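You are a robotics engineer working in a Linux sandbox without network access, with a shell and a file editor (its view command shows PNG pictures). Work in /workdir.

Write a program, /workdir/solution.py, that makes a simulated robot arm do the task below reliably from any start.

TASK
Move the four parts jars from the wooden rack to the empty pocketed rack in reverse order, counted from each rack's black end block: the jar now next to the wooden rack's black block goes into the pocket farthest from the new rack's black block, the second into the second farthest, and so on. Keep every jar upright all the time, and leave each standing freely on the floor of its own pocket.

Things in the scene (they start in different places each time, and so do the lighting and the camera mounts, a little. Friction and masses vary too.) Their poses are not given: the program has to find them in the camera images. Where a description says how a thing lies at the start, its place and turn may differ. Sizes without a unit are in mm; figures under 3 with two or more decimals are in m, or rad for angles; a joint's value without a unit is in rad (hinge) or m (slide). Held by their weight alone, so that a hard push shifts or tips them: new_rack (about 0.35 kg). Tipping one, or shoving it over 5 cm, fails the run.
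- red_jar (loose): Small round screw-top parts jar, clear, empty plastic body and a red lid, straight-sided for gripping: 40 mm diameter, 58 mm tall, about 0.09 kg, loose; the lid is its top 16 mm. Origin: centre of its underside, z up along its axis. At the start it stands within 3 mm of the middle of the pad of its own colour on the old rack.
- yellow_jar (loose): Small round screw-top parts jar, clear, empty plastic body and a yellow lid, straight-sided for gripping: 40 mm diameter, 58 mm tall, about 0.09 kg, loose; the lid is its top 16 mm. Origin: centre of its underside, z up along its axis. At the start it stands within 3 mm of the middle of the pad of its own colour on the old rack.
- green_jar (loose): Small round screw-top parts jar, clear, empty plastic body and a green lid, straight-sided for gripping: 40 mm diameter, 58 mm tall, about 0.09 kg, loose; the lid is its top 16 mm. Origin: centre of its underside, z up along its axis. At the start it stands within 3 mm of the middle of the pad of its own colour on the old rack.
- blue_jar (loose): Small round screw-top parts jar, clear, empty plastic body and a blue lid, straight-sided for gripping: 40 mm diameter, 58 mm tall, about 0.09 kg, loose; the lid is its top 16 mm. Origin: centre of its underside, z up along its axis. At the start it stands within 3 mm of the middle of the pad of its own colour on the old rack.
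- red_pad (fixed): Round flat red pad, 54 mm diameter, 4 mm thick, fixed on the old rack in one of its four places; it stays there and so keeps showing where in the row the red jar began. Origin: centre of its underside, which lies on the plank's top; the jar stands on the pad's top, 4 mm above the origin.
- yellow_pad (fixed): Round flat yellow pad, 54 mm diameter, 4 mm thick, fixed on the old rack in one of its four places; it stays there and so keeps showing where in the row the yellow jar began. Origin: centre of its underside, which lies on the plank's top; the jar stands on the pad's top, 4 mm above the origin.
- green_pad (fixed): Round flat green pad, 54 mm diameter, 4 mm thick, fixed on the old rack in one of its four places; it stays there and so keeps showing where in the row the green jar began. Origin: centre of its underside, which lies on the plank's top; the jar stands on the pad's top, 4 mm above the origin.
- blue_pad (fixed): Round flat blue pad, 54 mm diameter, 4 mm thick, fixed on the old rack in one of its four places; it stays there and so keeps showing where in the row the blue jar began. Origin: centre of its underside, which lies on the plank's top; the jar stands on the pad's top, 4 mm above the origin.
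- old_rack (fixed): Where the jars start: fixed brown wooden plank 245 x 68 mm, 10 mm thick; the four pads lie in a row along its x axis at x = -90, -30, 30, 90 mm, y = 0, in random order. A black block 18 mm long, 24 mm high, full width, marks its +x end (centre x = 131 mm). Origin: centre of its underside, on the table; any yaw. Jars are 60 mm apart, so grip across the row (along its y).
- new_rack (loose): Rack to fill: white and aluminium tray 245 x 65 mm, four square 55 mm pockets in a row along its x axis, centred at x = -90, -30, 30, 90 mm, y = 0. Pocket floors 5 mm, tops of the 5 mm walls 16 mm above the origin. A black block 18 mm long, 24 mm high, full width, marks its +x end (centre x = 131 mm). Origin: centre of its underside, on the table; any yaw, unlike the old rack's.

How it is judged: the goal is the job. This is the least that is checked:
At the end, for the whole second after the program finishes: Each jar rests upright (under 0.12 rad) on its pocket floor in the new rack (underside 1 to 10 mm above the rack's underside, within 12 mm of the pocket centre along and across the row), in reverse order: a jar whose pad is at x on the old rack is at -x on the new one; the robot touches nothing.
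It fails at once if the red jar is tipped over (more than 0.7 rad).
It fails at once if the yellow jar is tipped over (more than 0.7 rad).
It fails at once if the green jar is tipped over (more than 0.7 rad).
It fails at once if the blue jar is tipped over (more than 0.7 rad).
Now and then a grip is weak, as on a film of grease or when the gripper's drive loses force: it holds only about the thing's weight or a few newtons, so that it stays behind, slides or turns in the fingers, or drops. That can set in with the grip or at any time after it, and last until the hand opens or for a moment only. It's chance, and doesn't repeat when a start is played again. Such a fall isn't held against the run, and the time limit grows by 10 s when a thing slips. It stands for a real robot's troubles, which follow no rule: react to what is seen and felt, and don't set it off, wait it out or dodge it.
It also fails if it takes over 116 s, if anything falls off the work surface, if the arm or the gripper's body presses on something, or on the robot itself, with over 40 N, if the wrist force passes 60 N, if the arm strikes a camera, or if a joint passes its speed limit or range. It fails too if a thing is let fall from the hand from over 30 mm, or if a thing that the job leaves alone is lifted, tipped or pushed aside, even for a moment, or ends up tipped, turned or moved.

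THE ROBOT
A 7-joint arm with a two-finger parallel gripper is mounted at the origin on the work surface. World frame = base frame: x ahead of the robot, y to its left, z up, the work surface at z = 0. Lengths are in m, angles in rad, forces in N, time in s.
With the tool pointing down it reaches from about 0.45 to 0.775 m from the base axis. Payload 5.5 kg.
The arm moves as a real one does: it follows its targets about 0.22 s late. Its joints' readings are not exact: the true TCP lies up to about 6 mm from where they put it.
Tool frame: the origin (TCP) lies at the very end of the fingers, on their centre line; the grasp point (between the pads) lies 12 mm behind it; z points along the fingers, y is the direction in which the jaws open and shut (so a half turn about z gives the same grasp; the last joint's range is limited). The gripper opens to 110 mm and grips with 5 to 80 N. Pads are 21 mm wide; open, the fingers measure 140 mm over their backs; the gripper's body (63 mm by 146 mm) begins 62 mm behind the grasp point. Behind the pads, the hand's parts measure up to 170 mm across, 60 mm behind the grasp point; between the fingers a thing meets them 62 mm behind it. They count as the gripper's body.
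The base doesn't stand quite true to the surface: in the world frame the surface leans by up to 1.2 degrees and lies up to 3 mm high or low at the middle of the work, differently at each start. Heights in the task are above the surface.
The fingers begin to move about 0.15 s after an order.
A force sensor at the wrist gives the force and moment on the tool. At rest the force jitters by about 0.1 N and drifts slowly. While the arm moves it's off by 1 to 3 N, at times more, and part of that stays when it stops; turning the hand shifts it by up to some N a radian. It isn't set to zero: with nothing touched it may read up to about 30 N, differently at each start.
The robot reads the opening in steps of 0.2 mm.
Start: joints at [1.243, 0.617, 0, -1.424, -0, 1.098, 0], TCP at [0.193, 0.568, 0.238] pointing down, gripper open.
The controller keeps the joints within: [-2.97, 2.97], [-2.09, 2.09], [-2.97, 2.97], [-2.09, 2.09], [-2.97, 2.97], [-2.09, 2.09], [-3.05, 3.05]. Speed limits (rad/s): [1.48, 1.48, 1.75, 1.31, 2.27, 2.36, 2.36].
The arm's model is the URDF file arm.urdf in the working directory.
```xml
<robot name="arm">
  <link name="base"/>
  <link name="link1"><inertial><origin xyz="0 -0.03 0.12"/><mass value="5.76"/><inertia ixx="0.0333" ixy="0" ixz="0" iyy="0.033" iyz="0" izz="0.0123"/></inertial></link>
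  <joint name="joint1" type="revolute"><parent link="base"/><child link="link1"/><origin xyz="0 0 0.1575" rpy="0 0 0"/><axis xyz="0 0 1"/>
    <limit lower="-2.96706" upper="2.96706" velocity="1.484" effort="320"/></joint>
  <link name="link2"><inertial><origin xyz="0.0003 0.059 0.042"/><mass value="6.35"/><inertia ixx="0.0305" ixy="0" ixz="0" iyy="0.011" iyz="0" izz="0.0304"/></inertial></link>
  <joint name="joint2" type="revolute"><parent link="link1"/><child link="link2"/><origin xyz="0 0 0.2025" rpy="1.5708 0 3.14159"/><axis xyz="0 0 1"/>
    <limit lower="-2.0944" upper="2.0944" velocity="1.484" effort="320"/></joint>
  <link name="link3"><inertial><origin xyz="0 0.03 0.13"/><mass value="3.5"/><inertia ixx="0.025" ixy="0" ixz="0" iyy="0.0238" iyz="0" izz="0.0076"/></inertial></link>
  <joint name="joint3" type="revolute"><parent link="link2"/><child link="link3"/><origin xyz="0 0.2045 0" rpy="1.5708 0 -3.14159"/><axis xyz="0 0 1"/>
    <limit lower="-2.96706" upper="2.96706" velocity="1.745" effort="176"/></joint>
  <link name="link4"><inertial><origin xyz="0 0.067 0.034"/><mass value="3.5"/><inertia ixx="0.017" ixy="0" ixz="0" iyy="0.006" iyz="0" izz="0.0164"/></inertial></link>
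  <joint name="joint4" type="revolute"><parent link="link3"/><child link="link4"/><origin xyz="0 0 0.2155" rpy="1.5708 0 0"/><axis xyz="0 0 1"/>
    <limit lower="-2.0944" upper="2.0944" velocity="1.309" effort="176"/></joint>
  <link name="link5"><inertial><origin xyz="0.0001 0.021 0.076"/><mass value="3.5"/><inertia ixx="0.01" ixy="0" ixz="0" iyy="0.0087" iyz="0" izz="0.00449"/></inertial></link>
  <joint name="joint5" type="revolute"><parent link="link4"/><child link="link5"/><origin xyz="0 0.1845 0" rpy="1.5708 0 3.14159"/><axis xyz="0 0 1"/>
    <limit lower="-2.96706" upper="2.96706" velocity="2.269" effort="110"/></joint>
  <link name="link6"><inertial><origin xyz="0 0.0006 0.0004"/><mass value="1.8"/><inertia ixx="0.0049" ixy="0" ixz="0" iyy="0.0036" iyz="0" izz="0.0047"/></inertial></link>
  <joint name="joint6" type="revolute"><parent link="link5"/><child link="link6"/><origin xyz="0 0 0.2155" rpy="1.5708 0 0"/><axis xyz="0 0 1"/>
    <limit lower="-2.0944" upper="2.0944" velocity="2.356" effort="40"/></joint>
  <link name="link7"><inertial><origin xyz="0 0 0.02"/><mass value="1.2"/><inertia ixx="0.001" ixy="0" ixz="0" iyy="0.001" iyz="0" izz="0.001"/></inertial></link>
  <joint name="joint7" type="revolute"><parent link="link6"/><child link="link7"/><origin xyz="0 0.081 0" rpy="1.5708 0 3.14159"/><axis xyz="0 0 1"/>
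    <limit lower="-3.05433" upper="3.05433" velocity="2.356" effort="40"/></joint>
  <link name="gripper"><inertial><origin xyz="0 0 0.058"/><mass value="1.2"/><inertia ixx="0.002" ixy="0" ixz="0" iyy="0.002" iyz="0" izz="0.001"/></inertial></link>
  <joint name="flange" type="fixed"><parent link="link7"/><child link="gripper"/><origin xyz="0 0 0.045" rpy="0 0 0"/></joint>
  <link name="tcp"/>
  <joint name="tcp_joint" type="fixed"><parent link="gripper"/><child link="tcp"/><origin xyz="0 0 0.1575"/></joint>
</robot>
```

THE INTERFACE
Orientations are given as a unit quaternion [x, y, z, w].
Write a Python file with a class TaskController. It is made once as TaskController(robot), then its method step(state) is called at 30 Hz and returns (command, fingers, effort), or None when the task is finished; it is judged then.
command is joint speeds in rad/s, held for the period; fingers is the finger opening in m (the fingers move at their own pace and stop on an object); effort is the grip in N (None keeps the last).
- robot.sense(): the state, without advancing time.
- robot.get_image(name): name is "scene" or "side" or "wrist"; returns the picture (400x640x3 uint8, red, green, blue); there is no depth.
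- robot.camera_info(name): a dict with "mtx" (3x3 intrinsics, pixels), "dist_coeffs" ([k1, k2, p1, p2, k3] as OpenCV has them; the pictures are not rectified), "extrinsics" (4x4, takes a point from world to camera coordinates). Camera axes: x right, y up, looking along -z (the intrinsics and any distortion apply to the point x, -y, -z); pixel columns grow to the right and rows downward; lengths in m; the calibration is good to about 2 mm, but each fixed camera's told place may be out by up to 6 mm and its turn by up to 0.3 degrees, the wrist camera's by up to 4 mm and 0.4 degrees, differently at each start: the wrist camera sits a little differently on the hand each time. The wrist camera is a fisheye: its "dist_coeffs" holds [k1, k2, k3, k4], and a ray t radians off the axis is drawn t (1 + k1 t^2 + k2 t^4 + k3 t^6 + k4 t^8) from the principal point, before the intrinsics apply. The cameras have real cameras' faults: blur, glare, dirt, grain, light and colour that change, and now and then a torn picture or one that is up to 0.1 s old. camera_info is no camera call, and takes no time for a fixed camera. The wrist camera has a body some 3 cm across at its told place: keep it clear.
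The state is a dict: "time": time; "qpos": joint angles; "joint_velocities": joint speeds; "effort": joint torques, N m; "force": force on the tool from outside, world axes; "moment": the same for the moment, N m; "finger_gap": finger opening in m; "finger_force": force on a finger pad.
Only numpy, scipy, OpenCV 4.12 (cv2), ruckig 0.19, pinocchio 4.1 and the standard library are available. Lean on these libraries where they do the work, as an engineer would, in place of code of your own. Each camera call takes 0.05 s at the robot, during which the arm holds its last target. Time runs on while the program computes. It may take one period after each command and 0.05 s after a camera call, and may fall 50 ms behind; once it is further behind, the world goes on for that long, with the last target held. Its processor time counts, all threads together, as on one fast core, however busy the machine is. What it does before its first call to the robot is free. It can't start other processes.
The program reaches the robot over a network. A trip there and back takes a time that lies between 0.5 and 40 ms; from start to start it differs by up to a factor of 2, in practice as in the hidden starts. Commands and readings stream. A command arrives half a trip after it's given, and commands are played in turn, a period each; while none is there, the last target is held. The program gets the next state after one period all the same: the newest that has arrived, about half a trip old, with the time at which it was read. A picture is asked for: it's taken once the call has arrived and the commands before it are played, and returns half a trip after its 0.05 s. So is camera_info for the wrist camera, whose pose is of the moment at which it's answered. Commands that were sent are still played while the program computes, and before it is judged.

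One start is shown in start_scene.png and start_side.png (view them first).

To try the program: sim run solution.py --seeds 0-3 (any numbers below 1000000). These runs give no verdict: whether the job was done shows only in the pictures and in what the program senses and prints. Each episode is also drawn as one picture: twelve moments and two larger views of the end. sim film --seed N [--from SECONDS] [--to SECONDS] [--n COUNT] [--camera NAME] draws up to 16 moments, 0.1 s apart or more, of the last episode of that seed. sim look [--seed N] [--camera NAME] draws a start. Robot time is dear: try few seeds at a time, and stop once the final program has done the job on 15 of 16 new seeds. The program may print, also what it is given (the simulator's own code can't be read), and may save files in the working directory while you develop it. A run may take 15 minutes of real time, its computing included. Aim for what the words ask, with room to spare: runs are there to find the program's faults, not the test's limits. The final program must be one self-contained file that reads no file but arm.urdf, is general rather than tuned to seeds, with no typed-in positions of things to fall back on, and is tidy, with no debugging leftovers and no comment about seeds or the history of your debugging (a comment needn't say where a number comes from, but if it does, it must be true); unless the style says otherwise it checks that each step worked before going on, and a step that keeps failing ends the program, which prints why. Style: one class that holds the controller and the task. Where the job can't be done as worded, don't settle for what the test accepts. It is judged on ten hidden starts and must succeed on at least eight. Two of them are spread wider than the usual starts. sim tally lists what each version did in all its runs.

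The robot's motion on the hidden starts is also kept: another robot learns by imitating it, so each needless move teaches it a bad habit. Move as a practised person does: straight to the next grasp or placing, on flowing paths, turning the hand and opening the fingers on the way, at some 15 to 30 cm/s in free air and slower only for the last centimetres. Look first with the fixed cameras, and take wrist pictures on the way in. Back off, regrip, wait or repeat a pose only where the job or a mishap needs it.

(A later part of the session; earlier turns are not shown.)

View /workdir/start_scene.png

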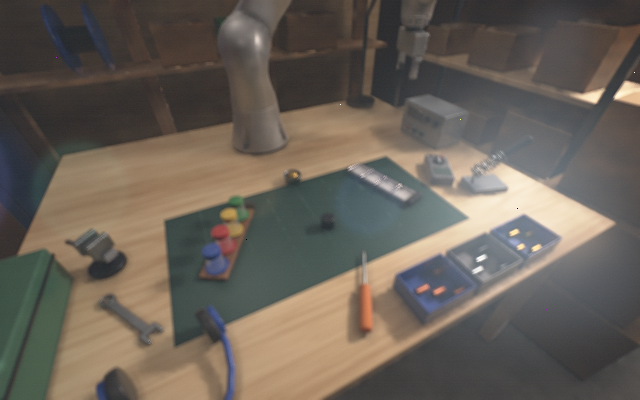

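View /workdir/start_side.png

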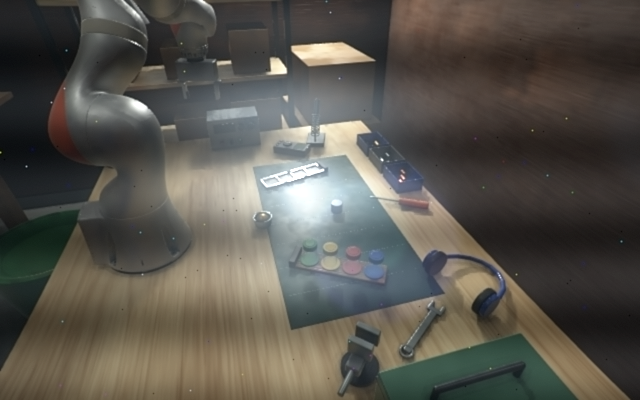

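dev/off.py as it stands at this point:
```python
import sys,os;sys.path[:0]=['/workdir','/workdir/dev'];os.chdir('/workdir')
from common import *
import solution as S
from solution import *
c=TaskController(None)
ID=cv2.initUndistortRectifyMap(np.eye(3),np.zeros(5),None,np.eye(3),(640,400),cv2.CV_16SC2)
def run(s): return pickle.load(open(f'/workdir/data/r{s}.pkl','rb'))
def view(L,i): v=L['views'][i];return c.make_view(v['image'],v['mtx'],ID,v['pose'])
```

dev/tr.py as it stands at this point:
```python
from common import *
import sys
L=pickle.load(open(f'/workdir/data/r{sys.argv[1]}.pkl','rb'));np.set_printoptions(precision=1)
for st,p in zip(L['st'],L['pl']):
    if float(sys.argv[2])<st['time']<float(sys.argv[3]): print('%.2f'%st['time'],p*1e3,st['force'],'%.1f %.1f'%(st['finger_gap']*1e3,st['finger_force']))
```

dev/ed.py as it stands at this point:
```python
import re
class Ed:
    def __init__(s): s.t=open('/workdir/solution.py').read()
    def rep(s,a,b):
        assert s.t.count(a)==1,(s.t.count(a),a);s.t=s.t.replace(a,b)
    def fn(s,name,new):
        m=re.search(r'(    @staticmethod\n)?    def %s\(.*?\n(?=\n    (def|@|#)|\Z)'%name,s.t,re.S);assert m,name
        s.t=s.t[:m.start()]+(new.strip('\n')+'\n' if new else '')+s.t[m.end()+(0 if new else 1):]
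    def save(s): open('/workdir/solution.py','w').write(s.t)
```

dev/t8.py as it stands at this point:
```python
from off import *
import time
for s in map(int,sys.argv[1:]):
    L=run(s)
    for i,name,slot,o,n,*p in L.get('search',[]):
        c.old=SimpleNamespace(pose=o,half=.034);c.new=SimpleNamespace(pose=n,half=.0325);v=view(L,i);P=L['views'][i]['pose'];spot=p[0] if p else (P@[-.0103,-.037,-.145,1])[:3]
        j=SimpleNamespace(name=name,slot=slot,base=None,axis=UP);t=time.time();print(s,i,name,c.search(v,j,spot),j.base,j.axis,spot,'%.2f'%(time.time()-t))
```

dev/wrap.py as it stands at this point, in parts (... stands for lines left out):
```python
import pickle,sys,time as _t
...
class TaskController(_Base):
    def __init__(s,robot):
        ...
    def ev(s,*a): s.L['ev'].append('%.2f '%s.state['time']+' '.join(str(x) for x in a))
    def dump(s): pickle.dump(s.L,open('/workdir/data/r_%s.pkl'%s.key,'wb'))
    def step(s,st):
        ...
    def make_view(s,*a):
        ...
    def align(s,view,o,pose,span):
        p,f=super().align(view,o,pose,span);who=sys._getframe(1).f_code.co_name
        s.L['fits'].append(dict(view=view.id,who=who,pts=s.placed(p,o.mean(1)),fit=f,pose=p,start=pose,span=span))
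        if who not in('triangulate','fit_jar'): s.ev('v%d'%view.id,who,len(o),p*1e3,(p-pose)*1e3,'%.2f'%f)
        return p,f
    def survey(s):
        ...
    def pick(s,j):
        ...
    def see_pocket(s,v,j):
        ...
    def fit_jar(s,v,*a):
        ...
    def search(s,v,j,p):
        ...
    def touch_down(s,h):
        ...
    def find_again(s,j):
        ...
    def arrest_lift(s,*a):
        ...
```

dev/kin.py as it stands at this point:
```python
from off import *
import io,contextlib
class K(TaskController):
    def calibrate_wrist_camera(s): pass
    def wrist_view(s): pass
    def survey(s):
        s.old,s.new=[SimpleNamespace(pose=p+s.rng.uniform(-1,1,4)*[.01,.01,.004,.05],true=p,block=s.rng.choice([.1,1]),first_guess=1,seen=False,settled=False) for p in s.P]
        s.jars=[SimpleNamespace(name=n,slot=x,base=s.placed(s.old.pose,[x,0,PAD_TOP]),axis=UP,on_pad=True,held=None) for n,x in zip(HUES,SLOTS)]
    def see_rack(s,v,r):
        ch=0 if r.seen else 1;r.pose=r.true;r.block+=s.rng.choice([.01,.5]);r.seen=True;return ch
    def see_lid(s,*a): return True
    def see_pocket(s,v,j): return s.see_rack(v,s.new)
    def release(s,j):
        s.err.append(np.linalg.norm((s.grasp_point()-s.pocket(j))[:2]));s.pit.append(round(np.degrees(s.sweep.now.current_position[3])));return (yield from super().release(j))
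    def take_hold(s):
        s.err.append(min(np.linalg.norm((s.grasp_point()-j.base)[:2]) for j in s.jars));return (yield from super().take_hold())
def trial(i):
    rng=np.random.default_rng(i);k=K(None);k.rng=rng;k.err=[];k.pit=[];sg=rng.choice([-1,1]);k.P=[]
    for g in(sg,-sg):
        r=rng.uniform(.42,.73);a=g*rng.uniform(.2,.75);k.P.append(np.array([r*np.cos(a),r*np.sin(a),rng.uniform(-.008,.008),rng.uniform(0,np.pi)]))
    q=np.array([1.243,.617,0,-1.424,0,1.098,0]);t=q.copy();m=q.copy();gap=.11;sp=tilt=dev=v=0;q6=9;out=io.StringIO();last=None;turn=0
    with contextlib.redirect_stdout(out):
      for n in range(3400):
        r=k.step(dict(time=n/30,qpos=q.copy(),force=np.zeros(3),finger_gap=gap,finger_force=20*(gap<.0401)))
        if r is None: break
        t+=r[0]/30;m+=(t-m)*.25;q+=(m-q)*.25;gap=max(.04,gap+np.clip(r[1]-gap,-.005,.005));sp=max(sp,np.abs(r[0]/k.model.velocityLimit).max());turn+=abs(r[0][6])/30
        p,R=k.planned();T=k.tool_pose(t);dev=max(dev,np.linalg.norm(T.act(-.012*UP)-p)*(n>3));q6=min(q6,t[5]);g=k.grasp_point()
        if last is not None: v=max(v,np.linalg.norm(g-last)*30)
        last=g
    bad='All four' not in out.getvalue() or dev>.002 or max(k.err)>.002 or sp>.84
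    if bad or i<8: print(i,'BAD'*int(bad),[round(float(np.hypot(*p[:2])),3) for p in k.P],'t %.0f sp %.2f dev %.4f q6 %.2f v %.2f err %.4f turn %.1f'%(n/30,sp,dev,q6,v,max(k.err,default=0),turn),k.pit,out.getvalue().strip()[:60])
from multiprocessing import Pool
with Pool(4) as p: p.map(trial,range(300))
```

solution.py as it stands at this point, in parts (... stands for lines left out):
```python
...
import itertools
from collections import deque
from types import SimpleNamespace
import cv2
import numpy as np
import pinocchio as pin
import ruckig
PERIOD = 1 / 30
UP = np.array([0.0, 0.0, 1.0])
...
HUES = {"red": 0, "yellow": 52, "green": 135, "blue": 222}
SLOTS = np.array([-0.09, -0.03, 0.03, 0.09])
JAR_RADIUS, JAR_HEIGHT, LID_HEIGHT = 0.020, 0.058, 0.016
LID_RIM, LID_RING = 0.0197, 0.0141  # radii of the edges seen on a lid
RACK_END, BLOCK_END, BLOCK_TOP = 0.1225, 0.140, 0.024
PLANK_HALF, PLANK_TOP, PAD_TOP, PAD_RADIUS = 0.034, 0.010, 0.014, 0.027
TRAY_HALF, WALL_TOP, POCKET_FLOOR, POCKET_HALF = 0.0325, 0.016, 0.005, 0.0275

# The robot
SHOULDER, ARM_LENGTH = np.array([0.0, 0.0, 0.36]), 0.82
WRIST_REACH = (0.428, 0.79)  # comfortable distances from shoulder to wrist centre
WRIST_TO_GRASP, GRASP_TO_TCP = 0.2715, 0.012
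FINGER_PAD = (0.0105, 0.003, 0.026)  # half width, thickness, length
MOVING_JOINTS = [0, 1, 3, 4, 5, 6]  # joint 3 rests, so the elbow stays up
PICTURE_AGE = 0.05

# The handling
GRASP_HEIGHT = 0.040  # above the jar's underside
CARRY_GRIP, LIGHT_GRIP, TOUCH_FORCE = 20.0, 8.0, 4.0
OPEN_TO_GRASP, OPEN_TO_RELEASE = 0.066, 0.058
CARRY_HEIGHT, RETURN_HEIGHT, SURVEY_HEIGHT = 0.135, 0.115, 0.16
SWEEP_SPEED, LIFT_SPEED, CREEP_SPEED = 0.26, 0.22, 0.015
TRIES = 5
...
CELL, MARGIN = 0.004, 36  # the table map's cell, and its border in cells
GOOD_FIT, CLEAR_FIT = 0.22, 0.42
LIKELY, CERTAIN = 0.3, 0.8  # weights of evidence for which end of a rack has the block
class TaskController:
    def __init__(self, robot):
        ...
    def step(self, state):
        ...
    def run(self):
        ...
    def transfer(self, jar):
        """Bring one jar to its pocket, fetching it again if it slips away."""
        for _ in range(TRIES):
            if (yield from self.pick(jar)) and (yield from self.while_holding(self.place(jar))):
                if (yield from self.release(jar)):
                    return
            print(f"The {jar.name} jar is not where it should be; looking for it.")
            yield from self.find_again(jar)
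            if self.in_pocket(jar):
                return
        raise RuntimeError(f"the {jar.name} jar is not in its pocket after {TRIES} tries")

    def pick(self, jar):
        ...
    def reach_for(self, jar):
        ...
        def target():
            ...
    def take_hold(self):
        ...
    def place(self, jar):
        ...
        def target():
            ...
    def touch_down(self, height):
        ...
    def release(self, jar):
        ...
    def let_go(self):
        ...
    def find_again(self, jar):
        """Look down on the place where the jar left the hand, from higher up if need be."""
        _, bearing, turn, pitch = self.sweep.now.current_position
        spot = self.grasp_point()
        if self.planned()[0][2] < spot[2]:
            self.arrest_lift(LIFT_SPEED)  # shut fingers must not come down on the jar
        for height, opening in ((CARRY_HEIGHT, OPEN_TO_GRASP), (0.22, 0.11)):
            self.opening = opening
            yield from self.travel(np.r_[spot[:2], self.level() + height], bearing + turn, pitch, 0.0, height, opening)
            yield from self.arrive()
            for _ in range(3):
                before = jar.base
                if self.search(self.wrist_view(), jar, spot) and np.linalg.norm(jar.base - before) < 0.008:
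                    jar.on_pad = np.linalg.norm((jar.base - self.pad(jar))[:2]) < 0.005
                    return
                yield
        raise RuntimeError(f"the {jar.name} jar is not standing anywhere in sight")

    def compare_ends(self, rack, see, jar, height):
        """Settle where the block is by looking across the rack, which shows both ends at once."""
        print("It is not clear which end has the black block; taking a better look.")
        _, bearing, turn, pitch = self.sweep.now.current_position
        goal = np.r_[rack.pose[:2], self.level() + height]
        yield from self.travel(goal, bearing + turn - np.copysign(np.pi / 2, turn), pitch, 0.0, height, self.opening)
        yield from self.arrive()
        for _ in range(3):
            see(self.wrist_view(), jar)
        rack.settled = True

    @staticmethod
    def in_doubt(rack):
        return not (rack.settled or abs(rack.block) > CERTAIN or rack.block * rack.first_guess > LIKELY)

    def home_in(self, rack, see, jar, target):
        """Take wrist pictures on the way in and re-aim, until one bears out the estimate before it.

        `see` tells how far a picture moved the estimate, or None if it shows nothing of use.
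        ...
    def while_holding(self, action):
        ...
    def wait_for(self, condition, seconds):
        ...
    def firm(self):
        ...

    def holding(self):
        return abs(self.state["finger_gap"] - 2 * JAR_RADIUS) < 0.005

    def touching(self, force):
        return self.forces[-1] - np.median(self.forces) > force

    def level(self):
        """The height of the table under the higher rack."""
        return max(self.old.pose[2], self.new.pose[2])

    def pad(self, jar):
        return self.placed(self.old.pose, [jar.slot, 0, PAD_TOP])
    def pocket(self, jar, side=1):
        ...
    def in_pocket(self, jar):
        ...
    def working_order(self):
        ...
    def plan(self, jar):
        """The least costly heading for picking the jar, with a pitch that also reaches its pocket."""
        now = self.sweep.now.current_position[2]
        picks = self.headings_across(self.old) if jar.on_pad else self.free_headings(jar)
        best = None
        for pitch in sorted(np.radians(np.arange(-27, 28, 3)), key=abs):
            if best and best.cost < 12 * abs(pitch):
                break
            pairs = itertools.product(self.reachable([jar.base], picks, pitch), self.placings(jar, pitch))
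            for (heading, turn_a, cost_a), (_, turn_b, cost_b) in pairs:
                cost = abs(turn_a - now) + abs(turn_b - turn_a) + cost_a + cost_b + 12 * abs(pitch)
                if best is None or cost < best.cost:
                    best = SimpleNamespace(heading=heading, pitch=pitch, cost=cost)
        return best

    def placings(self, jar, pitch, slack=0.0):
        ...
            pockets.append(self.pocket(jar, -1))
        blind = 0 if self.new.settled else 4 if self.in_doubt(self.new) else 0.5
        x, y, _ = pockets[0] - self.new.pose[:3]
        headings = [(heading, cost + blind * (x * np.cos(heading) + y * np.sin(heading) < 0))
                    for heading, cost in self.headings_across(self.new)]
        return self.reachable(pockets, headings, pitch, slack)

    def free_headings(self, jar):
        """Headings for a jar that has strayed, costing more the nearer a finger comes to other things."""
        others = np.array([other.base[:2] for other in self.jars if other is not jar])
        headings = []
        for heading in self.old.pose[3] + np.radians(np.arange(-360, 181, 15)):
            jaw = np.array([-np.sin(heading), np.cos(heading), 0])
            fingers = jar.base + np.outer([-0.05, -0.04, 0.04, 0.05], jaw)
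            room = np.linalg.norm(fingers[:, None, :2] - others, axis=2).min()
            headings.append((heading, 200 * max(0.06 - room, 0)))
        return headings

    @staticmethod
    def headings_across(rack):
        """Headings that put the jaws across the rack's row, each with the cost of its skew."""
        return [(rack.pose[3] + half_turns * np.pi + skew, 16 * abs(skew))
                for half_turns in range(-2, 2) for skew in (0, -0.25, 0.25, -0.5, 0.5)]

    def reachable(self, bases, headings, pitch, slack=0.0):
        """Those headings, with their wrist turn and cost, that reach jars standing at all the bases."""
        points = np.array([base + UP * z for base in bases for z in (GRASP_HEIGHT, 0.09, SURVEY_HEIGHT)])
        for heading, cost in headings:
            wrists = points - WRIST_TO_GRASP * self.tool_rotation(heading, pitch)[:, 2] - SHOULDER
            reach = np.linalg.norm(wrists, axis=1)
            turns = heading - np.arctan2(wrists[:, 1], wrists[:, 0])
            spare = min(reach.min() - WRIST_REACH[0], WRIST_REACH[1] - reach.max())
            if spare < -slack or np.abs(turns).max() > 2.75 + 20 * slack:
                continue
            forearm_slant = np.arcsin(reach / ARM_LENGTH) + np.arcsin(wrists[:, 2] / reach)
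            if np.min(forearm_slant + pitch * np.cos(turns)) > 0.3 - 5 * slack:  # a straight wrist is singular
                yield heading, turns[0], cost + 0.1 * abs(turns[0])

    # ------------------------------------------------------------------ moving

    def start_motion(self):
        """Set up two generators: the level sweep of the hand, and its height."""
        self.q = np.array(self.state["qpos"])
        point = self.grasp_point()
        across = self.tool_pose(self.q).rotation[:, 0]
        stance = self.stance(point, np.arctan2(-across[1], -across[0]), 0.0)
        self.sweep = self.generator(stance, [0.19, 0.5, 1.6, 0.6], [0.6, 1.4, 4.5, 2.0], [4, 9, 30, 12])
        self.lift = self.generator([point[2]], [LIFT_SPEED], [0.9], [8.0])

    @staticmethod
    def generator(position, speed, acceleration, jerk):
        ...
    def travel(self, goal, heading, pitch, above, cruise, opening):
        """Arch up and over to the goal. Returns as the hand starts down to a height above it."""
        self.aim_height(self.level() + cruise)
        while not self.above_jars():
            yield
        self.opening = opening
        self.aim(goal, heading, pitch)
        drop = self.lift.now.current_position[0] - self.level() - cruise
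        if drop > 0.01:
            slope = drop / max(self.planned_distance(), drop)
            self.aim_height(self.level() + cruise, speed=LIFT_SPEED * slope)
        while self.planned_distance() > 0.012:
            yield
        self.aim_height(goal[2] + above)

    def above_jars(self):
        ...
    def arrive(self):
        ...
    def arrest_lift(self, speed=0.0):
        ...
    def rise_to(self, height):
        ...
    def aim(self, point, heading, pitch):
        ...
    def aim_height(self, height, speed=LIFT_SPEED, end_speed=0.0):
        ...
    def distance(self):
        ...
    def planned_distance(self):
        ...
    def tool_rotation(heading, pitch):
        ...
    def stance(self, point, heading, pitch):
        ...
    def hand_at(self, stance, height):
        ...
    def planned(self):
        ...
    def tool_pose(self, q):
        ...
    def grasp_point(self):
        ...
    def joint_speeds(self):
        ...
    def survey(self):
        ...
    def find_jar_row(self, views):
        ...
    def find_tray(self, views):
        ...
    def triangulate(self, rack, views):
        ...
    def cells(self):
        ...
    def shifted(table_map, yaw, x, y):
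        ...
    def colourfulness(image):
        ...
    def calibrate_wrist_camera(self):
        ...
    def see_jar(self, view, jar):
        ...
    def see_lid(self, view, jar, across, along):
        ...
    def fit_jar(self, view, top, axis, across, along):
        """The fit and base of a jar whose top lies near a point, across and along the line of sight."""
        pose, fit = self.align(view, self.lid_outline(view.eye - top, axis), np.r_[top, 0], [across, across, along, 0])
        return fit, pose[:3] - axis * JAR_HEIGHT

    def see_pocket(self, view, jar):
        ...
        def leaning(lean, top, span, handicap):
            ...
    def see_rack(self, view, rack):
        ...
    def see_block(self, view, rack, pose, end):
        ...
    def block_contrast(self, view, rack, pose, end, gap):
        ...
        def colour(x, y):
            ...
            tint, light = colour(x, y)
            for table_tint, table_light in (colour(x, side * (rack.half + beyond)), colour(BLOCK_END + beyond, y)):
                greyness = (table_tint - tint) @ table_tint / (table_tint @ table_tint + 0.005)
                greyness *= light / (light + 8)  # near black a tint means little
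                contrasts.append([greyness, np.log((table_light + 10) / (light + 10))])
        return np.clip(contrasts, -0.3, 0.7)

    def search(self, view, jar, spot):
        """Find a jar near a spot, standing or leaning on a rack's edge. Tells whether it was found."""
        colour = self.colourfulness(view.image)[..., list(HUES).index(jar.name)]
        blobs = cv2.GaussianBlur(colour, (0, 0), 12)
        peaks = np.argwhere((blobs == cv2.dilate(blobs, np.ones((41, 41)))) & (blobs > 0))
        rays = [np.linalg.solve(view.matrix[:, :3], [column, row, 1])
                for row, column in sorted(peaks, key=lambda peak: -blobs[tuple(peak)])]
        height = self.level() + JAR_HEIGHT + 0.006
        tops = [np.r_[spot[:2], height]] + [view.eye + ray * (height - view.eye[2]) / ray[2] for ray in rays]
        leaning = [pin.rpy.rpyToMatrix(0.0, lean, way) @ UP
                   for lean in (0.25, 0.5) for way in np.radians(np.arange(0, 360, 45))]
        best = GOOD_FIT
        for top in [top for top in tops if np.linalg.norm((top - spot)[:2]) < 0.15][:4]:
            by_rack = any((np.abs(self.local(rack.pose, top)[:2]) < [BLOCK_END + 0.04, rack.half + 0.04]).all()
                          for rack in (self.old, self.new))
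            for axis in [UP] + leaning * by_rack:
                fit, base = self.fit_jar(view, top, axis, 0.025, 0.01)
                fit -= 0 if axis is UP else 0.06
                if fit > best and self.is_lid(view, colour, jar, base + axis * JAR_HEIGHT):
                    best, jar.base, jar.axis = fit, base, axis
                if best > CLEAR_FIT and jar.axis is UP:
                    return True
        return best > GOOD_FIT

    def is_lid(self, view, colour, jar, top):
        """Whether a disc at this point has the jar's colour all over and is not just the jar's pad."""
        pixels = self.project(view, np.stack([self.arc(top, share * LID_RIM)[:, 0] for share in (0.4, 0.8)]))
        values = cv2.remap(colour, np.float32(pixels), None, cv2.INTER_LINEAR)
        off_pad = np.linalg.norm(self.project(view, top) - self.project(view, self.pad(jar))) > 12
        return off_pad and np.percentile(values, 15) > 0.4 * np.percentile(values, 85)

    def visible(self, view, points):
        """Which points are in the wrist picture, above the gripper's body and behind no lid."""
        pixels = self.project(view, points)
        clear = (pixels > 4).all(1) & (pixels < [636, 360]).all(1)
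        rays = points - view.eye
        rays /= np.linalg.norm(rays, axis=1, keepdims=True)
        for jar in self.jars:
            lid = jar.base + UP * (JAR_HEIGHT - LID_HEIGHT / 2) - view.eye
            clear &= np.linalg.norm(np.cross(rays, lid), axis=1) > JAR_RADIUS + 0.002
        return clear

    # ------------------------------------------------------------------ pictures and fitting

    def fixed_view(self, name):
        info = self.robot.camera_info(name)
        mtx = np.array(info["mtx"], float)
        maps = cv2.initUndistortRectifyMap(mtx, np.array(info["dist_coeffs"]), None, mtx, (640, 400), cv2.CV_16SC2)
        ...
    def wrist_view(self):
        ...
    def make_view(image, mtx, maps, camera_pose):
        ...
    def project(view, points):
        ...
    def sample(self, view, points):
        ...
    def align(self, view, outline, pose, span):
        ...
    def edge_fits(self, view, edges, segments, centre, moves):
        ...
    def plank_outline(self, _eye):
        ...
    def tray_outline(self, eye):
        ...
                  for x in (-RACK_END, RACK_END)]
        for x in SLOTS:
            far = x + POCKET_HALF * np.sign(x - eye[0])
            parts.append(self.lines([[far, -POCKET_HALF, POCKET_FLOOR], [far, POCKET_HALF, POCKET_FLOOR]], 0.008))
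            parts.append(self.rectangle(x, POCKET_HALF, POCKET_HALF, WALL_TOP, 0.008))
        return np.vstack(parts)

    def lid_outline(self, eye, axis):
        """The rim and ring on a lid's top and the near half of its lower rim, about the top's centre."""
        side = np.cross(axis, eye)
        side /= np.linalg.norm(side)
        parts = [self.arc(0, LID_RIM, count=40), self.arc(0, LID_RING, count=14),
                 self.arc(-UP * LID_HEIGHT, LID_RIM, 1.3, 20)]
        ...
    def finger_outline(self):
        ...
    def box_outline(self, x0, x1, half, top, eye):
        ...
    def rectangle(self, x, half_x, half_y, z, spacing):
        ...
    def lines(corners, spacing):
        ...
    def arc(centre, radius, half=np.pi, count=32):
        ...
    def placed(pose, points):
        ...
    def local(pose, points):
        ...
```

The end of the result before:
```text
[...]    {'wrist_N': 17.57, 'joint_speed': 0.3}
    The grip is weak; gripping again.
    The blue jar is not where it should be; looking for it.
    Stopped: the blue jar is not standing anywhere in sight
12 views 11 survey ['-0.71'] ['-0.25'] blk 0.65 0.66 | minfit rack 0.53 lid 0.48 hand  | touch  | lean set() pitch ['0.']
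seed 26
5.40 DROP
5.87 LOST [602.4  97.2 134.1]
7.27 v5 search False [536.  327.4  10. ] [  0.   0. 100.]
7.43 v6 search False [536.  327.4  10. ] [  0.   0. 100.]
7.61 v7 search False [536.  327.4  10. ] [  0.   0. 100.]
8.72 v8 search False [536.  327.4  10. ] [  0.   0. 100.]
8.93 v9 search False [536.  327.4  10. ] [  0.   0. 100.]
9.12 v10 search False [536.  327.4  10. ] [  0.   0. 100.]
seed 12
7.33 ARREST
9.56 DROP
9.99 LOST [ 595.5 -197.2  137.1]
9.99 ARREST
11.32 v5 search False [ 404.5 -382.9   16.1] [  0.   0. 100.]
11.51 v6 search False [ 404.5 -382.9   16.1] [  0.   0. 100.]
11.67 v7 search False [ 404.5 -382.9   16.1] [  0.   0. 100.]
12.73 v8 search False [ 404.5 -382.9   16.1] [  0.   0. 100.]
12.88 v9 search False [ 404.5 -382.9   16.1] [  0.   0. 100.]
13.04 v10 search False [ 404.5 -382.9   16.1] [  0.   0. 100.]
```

```bash
cd /workdir; python - <<'E'
import sys;sys.path.insert(0,'dev')
from off import *
cv2.imwrite('pics/a.png',np.vstack([np.hstack([run(s)['views'][i]['image'] for i in(5,7,10)]) for s in(26,12)])[...,::-1])
E
python dev/tr.py 12 7.0 8.4 | cut -c1-100 | awk 'NR%2'
```

View /workdir/pics/a.png

```text
7.03 [ 404.5 -382.9   56.1  404.5 -382.9   56.6    0. ] [ 4.4 10.5 -2.4] 59.2 0.0
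7.09 [ 404.5 -382.9   56.2  404.5 -382.9   56.4    0. ] [ 3.1 11.3  2.1] 39.7 20.0
7.16 [ 404.5 -382.9   57.4  404.5 -382.9   56.4    0. ] [ 2.6 11.9  5. ] 39.7 20.0
7.22 [ 404.5 -382.9   62.1  404.5 -382.9   56.4    0. ] [ 2.9 11.6  3.7] 39.7 20.0
7.29 [ 404.5 -382.9   70.7  404.5 -382.9   56.7    0. ] [ 4.3 10.1 -3.9] 39.7 15.0
7.36 [ 404.5 -382.9   56.9  404.4 -382.8   58.3    0. ] [ 3.9 10.1 -4.2] 39.9 8.0
7.42 [ 404.5 -382.9   56.2  404.5 -382.9   60.8    0. ] [ 4.6  9.8 -0.5] 39.9 8.0
7.49 [ 404.5 -382.9   56.1  404.6 -383.    60.4    0. ] [ 4.1 10.2 -2.9] 39.9 8.0
7.56 [ 404.5 -382.9   56.1  404.5 -382.9   59.     0. ] [ 4.3 10.1 -3.8] 39.9 8.0
7.62 [ 404.5 -382.9   56.1  404.5 -382.9   57.9    0. ] [ 4.1 10.3 -3.2] 39.9 8.0
7.69 [ 404.5 -382.9   56.1  404.4 -382.9   57.3   58. ] [-0.1 12.8 12. ] 39.9 8.0
7.76 [ 404.5 -382.9   56.1  404.4 -382.9   57.    58. ] [-0.1 13.2 13.4] 39.9 8.0
7.83 [ 404.5 -382.9   56.1  404.4 -382.9   56.8   58. ] [ 5.7  8.5 -1.9] 40.5 0.0
7.89 [ 404.5 -382.9   56.1  404.5 -382.9   56.4    0. ] [ 4.1 10.2 -2.6] 52.4 0.0
7.96 [ 404.5 -382.9   56.1  404.5 -382.9   56.2    0. ] [ 3.9 10.1 -2.5] 56.6 0.0
8.03 [ 404.5 -382.9   56.1  404.5 -382.9   56.2    0. ] [ 4.1 10.  -2.4] 57.1 0.0
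8.09 [ 404.5 -382.9   56.1  404.5 -382.9   56.2    0. ] [ 4.  10.1 -2.3] 40.9 0.0
8.16 [ 404.5 -382.9   56.5  404.5 -382.9   56.2    0. ] [ 3.6 10.5 -0.9] 39.7 20.0
8.22 [ 404.5 -382.9   59.3  404.5 -382.9   56.2    0. ] [ 3.6 10.5 -1.2] 39.7 20.0
8.29 [ 404.5 -382.9   65.9  404.5 -382.8   56.3    0. ] [ 4.1 10.  -3.8] 39.7 20.0
8.36 [ 404.5 -382.9   76.5  404.4 -382.8   57.2    0. ] [ 4.  10.1 -4.5] 39.7 20.0
```

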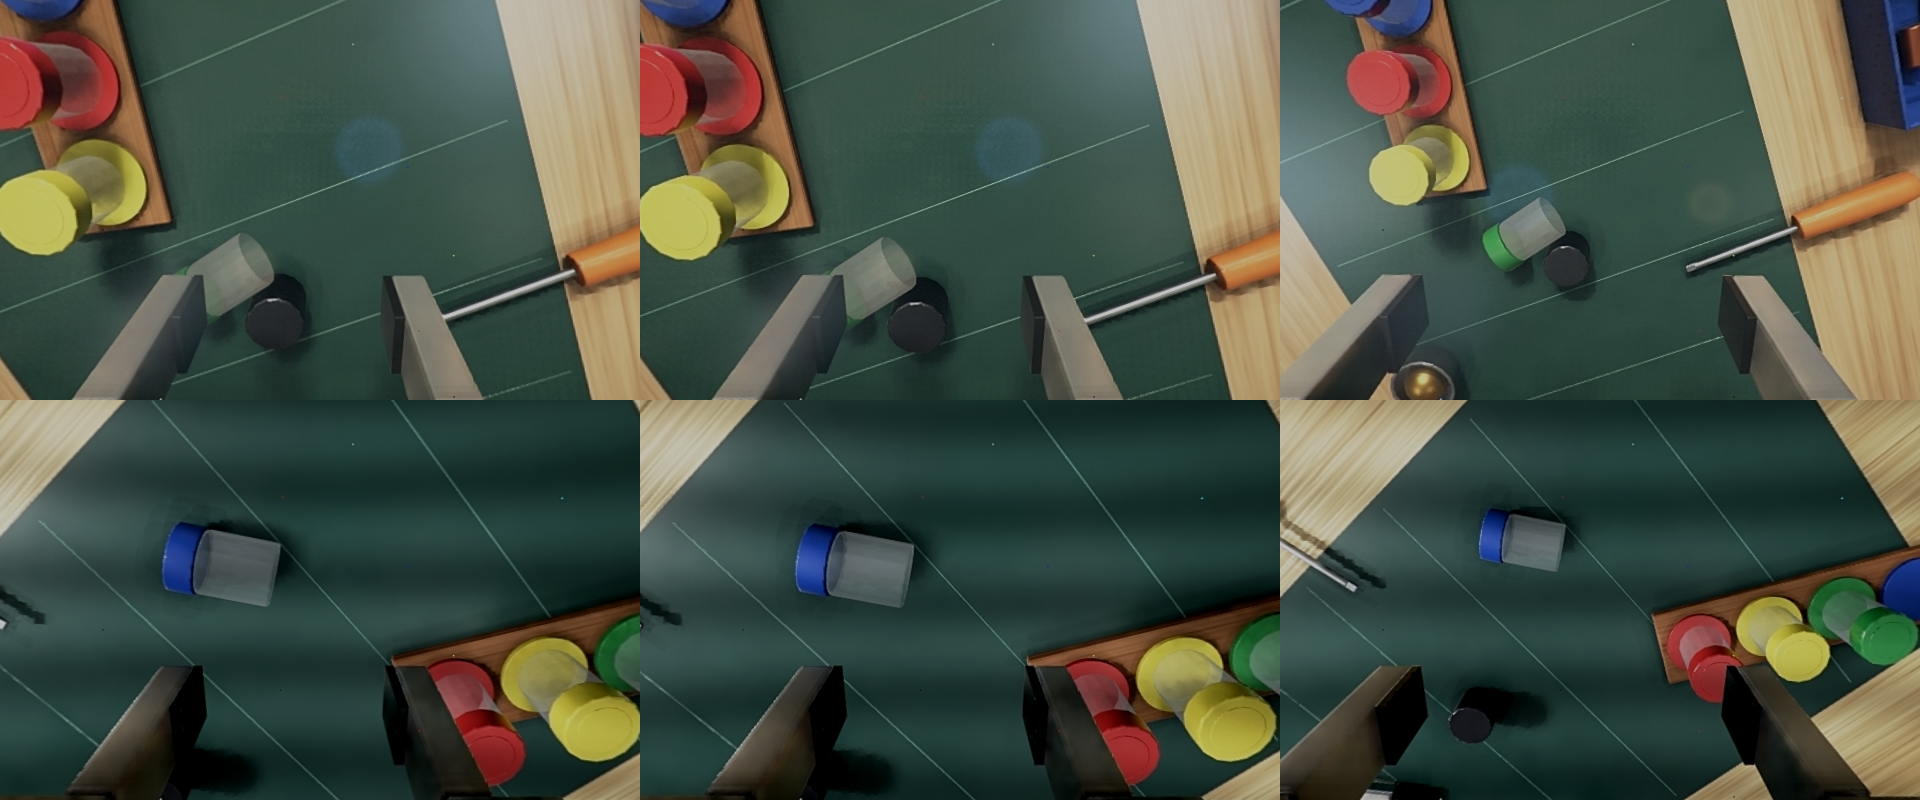

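```bash
cd /workdir; cat > dev/sag.py <<'E'
from off import *
import re
for s in map(int,sys.argv[1:]):
    L=run(s);t=np.array([x['time'] for x in L['st']]);f=np.array([x['finger_force'] for x in L['st']]);t0=None
    for e in L['ev']:
        if 'picked True' in e: t0=float(e.split()[0])
        if ('inhand' in e or 'LOST' in e) and t0:
            m=(t>t0+.04)&(t<float(e.split()[0]));h=np.array(re.search(r'\[(.*?)\]',e)[1].split(),float)
            if 'LOST' in e or f[m].min()<.8*f[m].max() or np.linalg.norm(h)>45: print(s,t0,e[:40],f[m][::4].round())
            t0=None
E
python dev/sag.py 0 1 2 3 4 5 6 7 8 9 10 11 13 18 22 28 29
```

```text
1 5.24 7.21 inhand [11.9  2.1 51.3] True 1.86 - [20. 20. 20. 20. 20. 20. 20. 20. 20. 20. 20. 20. 20. 20. 20.]
4 24.54 26.88 inhand [ 3.2  0.3 45.6] -0.00 6.4  [15. 15. 15. 15. 15. 15. 15. 15. 15. 15. 15. 15. 15. 15. 15. 15. 15. 15.]
5 29.07 29.63 LOST [ 565.9 -190.1   88.9] [15. 11.  4.  4.]
18 22.9 23.13 LOST [ 470.1 -273.    92.1] [10. 10.]
18 26.37 26.63 LOST [ 470.3 -271.8   97.9] [10. 10.]
22 23.66 25.46 inhand [ 0.5  0.1 40.8] 0.00 1.6 2 [20. 20. 20. 20. 20. 16. 15. 15. 15. 15. 15. 15. 15. 15.]
```

```bash
cd /workdir/dev; python - <<'E'
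from ed import *
e=Ed()
e.rep("MOVING_JOINTS =","""# Points on the fingers, the gripper's body and the wrist camera, about the grasp point in tool axes
FINGERS = np.array([[0, y, z] for y in (-0.04, 0.04) for z in (0, -0.03)])
HAND_BODY = np.array([[x, y, -0.06] for x in (-0.032, 0.032) for y in np.linspace(-0.08, 0.08, 5)]
                     + [[-0.095, -0.01, -0.12]])
MOVING_JOINTS =""")
e.rep('''            yield from self.find_again(jar)
            if self.in_pocket''','''            yield from self.find_again(jar)
            if self.lying(jar.axis):
                yield from self.stand_up(jar)
            if self.in_pocket''')
e.rep('''        _, bearing, turn, pitch = self.sweep.now.current_position
        spot = self.grasp_point()
        if self.planned()[0][2] < spot[2]:''','''        _, bearing, turn, _ = self.sweep.now.current_position
        spot, pitch = self.grasp_point(), self.sweep.now.target_position[3]
        if self.planned()[0][2] < spot[2] - 0.001:''')
e.rep("is not standing anywhere in sight","is nowhere to be seen")
e.rep('''    def compare_ends(''','''    def stand_up(self, jar):
        """Grip a fallen jar slantwise from its lid end, swing the hand over and stand it where it lay."""
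        for _ in range(2):
            print(f"The {jar.name} jar fell on its side; standing it up.")
            grasp, standing = self.plan_standing_up(jar)
            yield from self.travel(*grasp, 0.04, CARRY_HEIGHT, OPEN_TO_GRASP)
            yield from self.wait_for(lambda: self.distance() < 0.002, 2.0)
            self.aim_height(self.goal[2], speed=0.06)
            yield from self.wait_for(lambda: self.grasp_point()[2] < self.goal[2] + 0.002, 2.0)
            if (yield from self.take_hold()):
                yield from self.rise_to(self.level() + RETURN_HEIGHT)
                if (yield from self.while_holding(self.set_on_table(*standing))):
                    yield from self.let_go()
            self.arrest_lift()
            yield from self.rise_to(self.level() + RETURN_HEIGHT)
            self.aim(*standing[:2], 0.0)
            yield from self.find_again(jar)
            if not self.lying(jar.axis):
                return
        raise RuntimeError(f"the {jar.name} jar cannot be stood up")

    def set_on_table(self, point, heading, pitch):
        self.aim(point, heading, pitch)
        yield from self.wait_for(lambda: abs(self.sweep.now.current_position[3] - pitch) < 0.02, 6.0)
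        yield from self.touch_down(point[2])

    def compare_ends(''')
e.rep('''    def level(self):''','''    @staticmethod
    def lying(axis):
        return axis[2] < 0.5

    def table_height(self, point):
        nearness = [1 / (0.01 + np.linalg.norm(rack.pose[:2] - point[:2])) for rack in (self.old, self.new)]
        return np.average([self.old.pose[2], self.new.pose[2]], weights=nearness)

    def level(self):''')
e.fn('free_headings','''
    def free_headings(self, jar):
        """Headings for a jar that has strayed, costing more the nearer the hand comes to other jars."""
        grasp = jar.base + jar.axis * GRASP_HEIGHT
        rooms = [(heading, self.room(jar, grasp, heading, 0.0))
                 for heading in self.old.pose[3] + np.radians(np.arange(-360, 181, 15))]
        return [(heading, 200 * max(0.04 - room, 0)) for heading, room in rooms if room > 0.015]

    def plan_standing_up(self, jar):
        """The hand's point, heading and pitch for gripping a lying jar and for standing it up."""
        spot = jar.base + jar.axis * GRASP_HEIGHT - UP * JAR_RADIUS
        grasp = spot + UP * (JAR_RADIUS + 0.007)  # above the jar's middle, to keep the fingers off the table
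        standing = spot + UP * GRASP_HEIGHT

        def ways(point, headings, pitch):
            return [((point, heading, pitch), cost) for heading, turn, cost in self.reachable([spot], headings, pitch)
                    if abs(turn) < 2.0 and self.room(jar, point, heading, pitch) > 0.02]

        found = []
        for half_turns, slant in itertools.product(range(-2, 3), np.radians(np.arange(20, 56, 5))):
            heading, sign = np.arctan2(jar.axis[1], jar.axis[0]) + half_turns * np.pi, (-1) ** half_turns
            turned = [(heading + turn, abs(turn)) for turn in np.radians(np.arange(-90, 91, 30))]
            for (first, cost), short in itertools.product(ways(grasp, [(heading, 0)], sign * slant), (0, 0.1, 0.2)):
                for second, extra in ways(standing, turned, sign * (slant + short - np.pi / 2)):
                    found.append((cost + extra + 5 * short + abs(slant - np.pi / 4), first, second))
        if not found:
            raise RuntimeError(f"the {jar.name} jar lies where the hand cannot stand it up")
        return min(found, key=lambda way: way[0])[1:]

    def room(self, jar, point, heading, pitch):
        """The level gap between the hand's low parts and the other jars; none if its body is near the table."""
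        parts = point + np.vstack([FINGERS, HAND_BODY]) @ self.tool_rotation(heading, pitch).T
        if parts[len(FINGERS):, 2].min() < self.table_height(point) + 0.04:
            return 0.0
        gaps = [np.linalg.norm((part - other.base)[:2]) - JAR_RADIUS for other in self.jars if other is not jar
                for part in parts if part[2] < other.base[2] + JAR_HEIGHT + 0.015]
        return min(gaps, default=np.inf)
''')
e.rep('''            forearm_slant = np.arcsin(reach / ARM_LENGTH) + np.arcsin(wrists[:, 2] / reach)
            if np.min(forearm_slant + pitch * np.cos(turns)) > 0.3 - 5 * slack:  # a straight wrist is singular''','''            bend = np.arcsin(reach / ARM_LENGTH) + np.arcsin(wrists[:, 2] / reach) + pitch * np.cos(turns)
            if 0.3 - 5 * slack < bend.min() and bend.max() < 2.0:  # the wrist neither straight nor at its stop''')
e.rep('''        while self.planned_distance() > 0.012:
            yield''','''        while self.planned_distance() > 0.012 or self.planned_turn() > 0.15:
            yield''')
e.rep('''    @staticmethod
    def tool_rotation''','''    def planned_turn(self):
        """How much turning or pitching is still to be planned."""
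        return np.abs(np.subtract(self.sweep.now.target_position, self.sweep.now.current_position)[2:]).max()

    @staticmethod
    def tool_rotation''')
e.fn('search','''
    def search(self, view, jar, spot):
        """Find a jar near a spot, standing, leaning on a rack or lying. Tells whether it was found."""
        colour = self.colourfulness(view.image)[..., list(HUES).index(jar.name)]
        blobs = cv2.GaussianBlur(colour, (0, 0), 10)
        peaks = np.argwhere((blobs == cv2.dilate(blobs, np.ones((41, 41)))) & (blobs > 0))
        rays = [np.linalg.solve(view.matrix[:, :3], [column, row, 1])
                for row, column in sorted(peaks, key=lambda peak: -blobs[tuple(peak)])]
        rays.insert(0, np.r_[spot[:2], self.level() + JAR_HEIGHT] - view.eye)
        near = [ray for ray in rays if np.linalg.norm((self.along(view, ray, JAR_RADIUS) - spot)[:2]) < 0.18]
        best = GOOD_FIT
        for ray in near[:4]:
            for fit, base, axis in self.jar_guesses(view, ray):
                if fit > best and self.is_lid(view, colour, jar, base + axis * JAR_HEIGHT, axis):
                    best, jar.base, jar.axis = fit, base, axis
                    if fit > CLEAR_FIT and axis is UP:
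                        return True
        return best > GOOD_FIT

    def jar_guesses(self, view, ray):
        """The fit, base and axis for each way in which a jar could rest with its lid on a line of sight."""
        top = self.along(view, ray, JAR_HEIGHT)
        if any((np.abs(self.local(rack.pose, top)[:2]) < [BLOCK_END + 0.04, rack.half + 0.04]).all()
               for rack in (self.old, self.new)):
            top = self.along(view, ray, JAR_HEIGHT + 0.008)
            yield *self.fit_jar(view, top, UP, 0.025, 0.008), UP
            for lean, way in itertools.product((0.25, 0.5), np.radians(np.arange(0, 360, 45))):
                axis = pin.rpy.rpyToMatrix(0.0, lean, way) @ UP
                fit, base = self.fit_jar(view, top, axis, 0.02, 0.008)
                yield fit - 0.06, base, axis
        else:
            yield *self.fit_jar(view, top, UP, 0.025, 0), UP
        for way in np.radians(np.arange(0, 360, 15)):
            axis = np.array([np.cos(way), np.sin(way), 0])
            top = self.along(view, ray, JAR_RADIUS) + axis * LID_HEIGHT / 2
            pose, fit = self.align(view, self.jar_outline(view.eye - top, axis), np.r_[top, 0], [0.012, 0.012, 0, 0.13])
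            axis = self.placed(pose, axis) - pose[:3]
            yield fit - 0.06, pose[:3] - axis * JAR_HEIGHT, axis

    def along(self, view, ray, height):
        """The point of a line of sight that is at a height above the table."""
        return view.eye + ray * (self.table_height(view.eye) + height - view.eye[2]) / ray[2]
''')
e.fn('is_lid','''
    def is_lid(self, view, colour, jar, top, axis):
        """Whether a lid in this pose has the jar's colour all over and is not just the jar's pad."""
        if self.lying(axis):
            across = np.outer(np.linspace(-0.012, 0.012, 16), np.cross(UP, axis)) + UP * 0.017
            points = [top - axis * LID_HEIGHT * share + across for share in (0.3, 0.7)]
        else:
            points = [self.arc(top, share * LID_RIM)[:, 0] for share in (0.4, 0.8)]
        values = cv2.remap(colour, np.float32(self.project(view, np.array(points))), None, cv2.INTER_LINEAR)
        behind = self.along(view, np.mean(points, (0, 1)) - view.eye, PAD_TOP)
        off_pad = np.linalg.norm(behind - self.pad(jar)) > (PAD_RADIUS if self.lying(axis) else 0.008)
        return off_pad and np.percentile(values, 15) > max(0.4 * np.percentile(values, 85), 1.5 * np.median(colour))
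''')
e.fn('lid_outline','''
    def jar_outline(self, eye, axis):
        """A standing jar's lid edges, or a lying jar's sides and rims, about the centre of its top."""
        side = np.cross(axis, eye)
        side /= np.linalg.norm(side)
        if self.lying(axis):
            parts = [self.arc(-UP * depth, LID_RIM, 1.3, 16) for depth in (0, LID_HEIGHT, JAR_HEIGHT)]
            parts += [self.lines([[0, y, 0], [0, y, -JAR_HEIGHT]], 0.003) for y in (-LID_RIM, LID_RIM)]
        else:
            parts = [self.arc(0, LID_RIM, count=40), self.arc(0, LID_RING, count=14),
                     self.arc(-UP * LID_HEIGHT, LID_RIM, 1.3, 20)]
        return np.vstack(parts) @ [np.cross(side, axis), side, axis]
''')
e.rep("self.lid_outline(","self.jar_outline(")
e.save()
w=open('wrap.py').read().replace("('triangulate','fit_jar'):","('triangulate','fit_jar','jar_guesses'):").replace("        return p,f\n","        if who=='jar_guesses': s.L['fits'].pop()\n        return p,f\n");open('wrap.py','w').write(w)
E
OMP_NUM_THREADS=1 python t8.py 5 18 26 12
cat > kin2.py <<'E'
exec(open('/workdir/dev/kin.py').read().split('from multi')[0].replace("or max(k.err)>.002","").replace("if bad or i<8","if bad").replace("strip()[:60]","strip()[-50:]"))
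def run_(s):
    s.start_motion();s.survey();j=s.jars[0];f=s.rng.uniform(.35,.7);P=s.P[0]*(1-f)+s.P[1]*f;a=s.rng.uniform(0,6.3);j.axis=np.array([np.cos(a),np.sin(a),0]);j.on_pad=False
    r=np.hypot(*s.P[0][:2])*(1-f)+np.hypot(*s.P[1][:2])*f+s.rng.uniform(-.05,.05);j.base=np.r_[P[:2]/np.hypot(*P[:2])*r,P[2]+.02]
    yield from s.travel(j.base,s.rng.uniform(-1.5,1.5),0,.115,.135,.066)
    def search(v,j,p): j.axis=UP;return True
    s.search=search
    yield from s.stand_up(j);print('All four')
K.run=run_
for i in range(80): trial(i)
E
OMP_NUM_THREADS=1 python kin2.py | head -40
```

```text
5 15 green True [ 0.5507 -0.2252  0.0124] [0.339  0.339  0.8776] [ 0.5675 -0.1885  0.0942] 1.08
5 16 green True [ 0.565  -0.191   0.0089] [0. 0. 1.] [ 0.5688 -0.1818  0.1295] 0.05
5 17 green True [ 0.5646 -0.1909  0.0083] [0. 0. 1.] [ 0.5724 -0.1691  0.1363] 0.05
18 13 blue True [ 0.4682 -0.2739  0.0104] [0. 0. 1.] [ 0.4738 -0.2655  0.1325] 0.05
18 15 blue True [ 0.472  -0.269   0.0097] [0. 0. 1.] [ 0.4737 -0.2641  0.1324] 0.06
26 5 green False None [0. 0. 1.] [0.6024 0.0972 0.1341] 0.56
26 6 green False None [0. 0. 1.] [0.6024 0.0972 0.1341] 0.49
26 7 green False None [0. 0. 1.] [0.6024 0.0972 0.1341] 0.59
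26 8 green True [0.5618 0.074  0.0168] [-0.98  -0.199  0.   ] [0.6024 0.0972 0.1341] 0.40
26 9 green True [0.5619 0.0742 0.0168] [-0.9792 -0.2031  0.    ] [0.6024 0.0972 0.1341] 0.34
26 10 green True [0.5617 0.074  0.0168] [-0.9801 -0.1985  0.    ] [0.6024 0.0972 0.1341] 0.40
12 5 blue True [ 0.6209 -0.1918  0.0208] [0.8055 0.5927 0.    ] [ 0.5955 -0.1972  0.1371] 0.47
12 6 blue True [ 0.6215 -0.1911  0.0209] [0.804  0.5947 0.    ] [ 0.5955 -0.1972  0.1371] 0.42
12 7 blue True [ 0.6216 -0.1911  0.0209] [0.804  0.5946 0.    ] [ 0.5955 -0.1972  0.1371] 0.41
12 8 blue True [ 0.6208 -0.1917  0.0209] [0.8038 0.5949 0.    ] [ 0.5955 -0.1972  0.1371] 0.26
12 9 blue True [ 0.6206 -0.1918  0.0209] [0.8046 0.5938 0.    ] [ 0.5955 -0.1972  0.1371] 0.22
12 10 blue True [ 0.6207 -0.1918  0.0209] [0.8047 0.5936 0.    ] [ 0.5955 -0.1972  0.1371] 0.22
0 BAD [0.504, 0.703] t 3 sp 0.31 dev 0.0000 q6 0.80 v 0.27 err 0.0000 turn 0.9 [] the red jar lies where the hand cannot stand it up
3 BAD [0.493, 0.554] t 15 sp 0.85 dev 0.0427 q6 0.26 v 0.28 err 0.0400 turn 8.9 [] red jar fell on its side; standing it up.
All four
4 BAD [0.579, 0.537] t 3 sp 0.30 dev 0.0000 q6 0.85 v 0.26 err 0.0000 turn 1.1 [] the red jar lies where the hand cannot stand it up
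6 BAD [0.526, 0.616] t 2 sp 0.29 dev 0.0000 q6 0.89 v 0.26 err 0.0000 turn 1.4 [] the red jar lies where the hand cannot stand it up
7 BAD [0.698, 0.691] t 3 sp 0.28 dev 0.0000 q6 1.02 v 0.27 err 0.0000 turn 1.2 [] the red jar lies where the hand cannot stand it up
8 BAD [0.726, 0.541] t 15 sp 0.85 dev 0.0343 q6 0.45 v 0.27 err 0.0400 turn 6.5 [] red jar fell on its side; standing it up.
All four
11 BAD [0.575, 0.708] t 3 sp 0.27 dev 0.0000 q6 1.08 v 0.28 err 0.0000 turn 0.9 [] the red jar lies where the hand cannot stand it up
13 BAD [0.685, 0.713] t 4 sp 0.27 dev 0.0000 q6 1.03 v 0.27 err 0.0000 turn 1.0 [] the red jar lies where the hand cannot stand it up
20 BAD [0.563, 0.442] t 3 sp 0.32 dev 0.0000 q6 0.76 v 0.27 err 0.0000 turn 0.3 [] the red jar lies where the hand cannot stand it up
21 BAD [0.608, 0.724] t 14 sp 0.85 dev 0.0089 q6 0.64 v 0.28 err 0.0400 turn 4.8 [] red jar fell on its side; standing it up.
All four
25 BAD [0.42, 0.48] t 3 sp 0.34 dev 0.0000 q6 0.65 v 0.29 err 0.0000 turn 0.9 [] the red jar lies where the hand cannot stand it up
27 BAD [0.517, 0.665] t 3 sp 0.29 dev 0.0000 q6 0.92 v 0.27 err 0.0000 turn 1.1 [] the red jar lies where the hand cannot stand it up
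33 BAD [0.596, 0.531] t 3 sp 0.30 dev 0.0000 q6 0.81 v 0.27 err 0.0000 turn 1.3 [] the red jar lies where the hand cannot stand it up
37 BAD [0.625, 0.56] t 14 sp 0.85 dev 0.0169 q6 0.58 v 0.26 err 0.0400 turn 5.3 [] red jar fell on its side; standing it up.
All four
42 BAD [0.556, 0.722] t 3 sp 0.27 dev 0.0000 q6 1.07 v 0.28 err 0.0000 turn 0.7 [] the red jar lies where the hand cannot stand it up
43 BAD [0.434, 0.49] t 4 sp 0.33 dev 0.0000 q6 0.70 v 0.28 err 0.0000 turn 1.7 [] the red jar lies where the hand cannot stand it up
46 BAD [0.444, 0.446] t 3 sp 0.34 dev 0.0000 q6 0.64 v 0.29 err 0.0000 turn 1.1 [] the red jar lies where the hand cannot stand it up
48 BAD [0.605, 0.688] t 14 sp 0.85 dev 0.0184 q6 0.57 v 0.26 err 0.0400 turn 6.0 [] red jar fell on its side; standing it up.
All four
50 BAD [0.678, 0.621] t 3 sp 0.28 dev 0.0000 q6 0.99 v 0.27 err 0.0000 turn 0.6 [] the red jar lies where the hand cannot stand it up
51 BAD [0.515, 0.487] t 2 sp 0.31 dev 0.0000 q6 0.78 v 0.27 err 0.0000 turn 0.0 [] the red jar lies where the hand cannot stand it up
52 BAD [0.598, 0.72] t 4 sp 0.28 dev 0.0000 q6 1.01 v 0.27 err 0.0000 turn 1.2 [] the red jar lies where the hand cannot stand it up
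55 BAD [0.69, 0.653] t 4 sp 0.28 dev 0.0000 q6 1.01 v 0.27 err 0.0000 turn 0.4 [] the red jar lies where the hand cannot stand it up
57 BAD [0.565, 0.468] t 3 sp 0.32 dev 0.0000 q6 0.73 v 0.28 err 0.0000 turn 1.0 [] the red jar lies where the hand cannot stand it up
61 BAD [0.659, 0.729] t 4 sp 0.26 dev 0.0000 q6 1.09 v 0.28 err 0.0000 turn 1.5 [] the red jar lies where the hand cannot stand it up
62 BAD [0.652, 0.707] t 14 sp 0.85 dev 0.0162 q6 0.55 v 0.28 err 0.0400 turn 4.8 [] red jar fell on its side; standing it up.
All four
63 BAD [0.728, 0.473] t 3 sp 0.30 dev 0.0000 q6 0.82 v 0.27 err 0.0000 turn 1.0 [] the red jar lies where the hand cannot stand it up
64 BAD [0.582, 0.446] t 4 sp 0.32 dev 0.0000 q6 0.74 v 0.27 err 0.0000 turn 1.1 [] the red jar lies where the hand cannot stand it up
65 BAD [0.581, 0.604] t 15 sp 0.85 dev 0.0279 q6 0.41 v 0.26 err 0.0400 turn 7.4 [] red jar fell on its side; standing it up.
All four
66 BAD [0.635, 0.683] t 15 sp 0.85 dev 0.0080 q6 0.68 v 0.27 err 0.0400 turn 5.6 [] red jar fell on its side; standing it up.
All four
70 BAD [0.644, 0.562] t 3 sp 0.30 dev 0.0000 q6 0.87 v 0.26 err 0.0000 turn 0.7 [] the red jar lies where the hand cannot stand it up
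```

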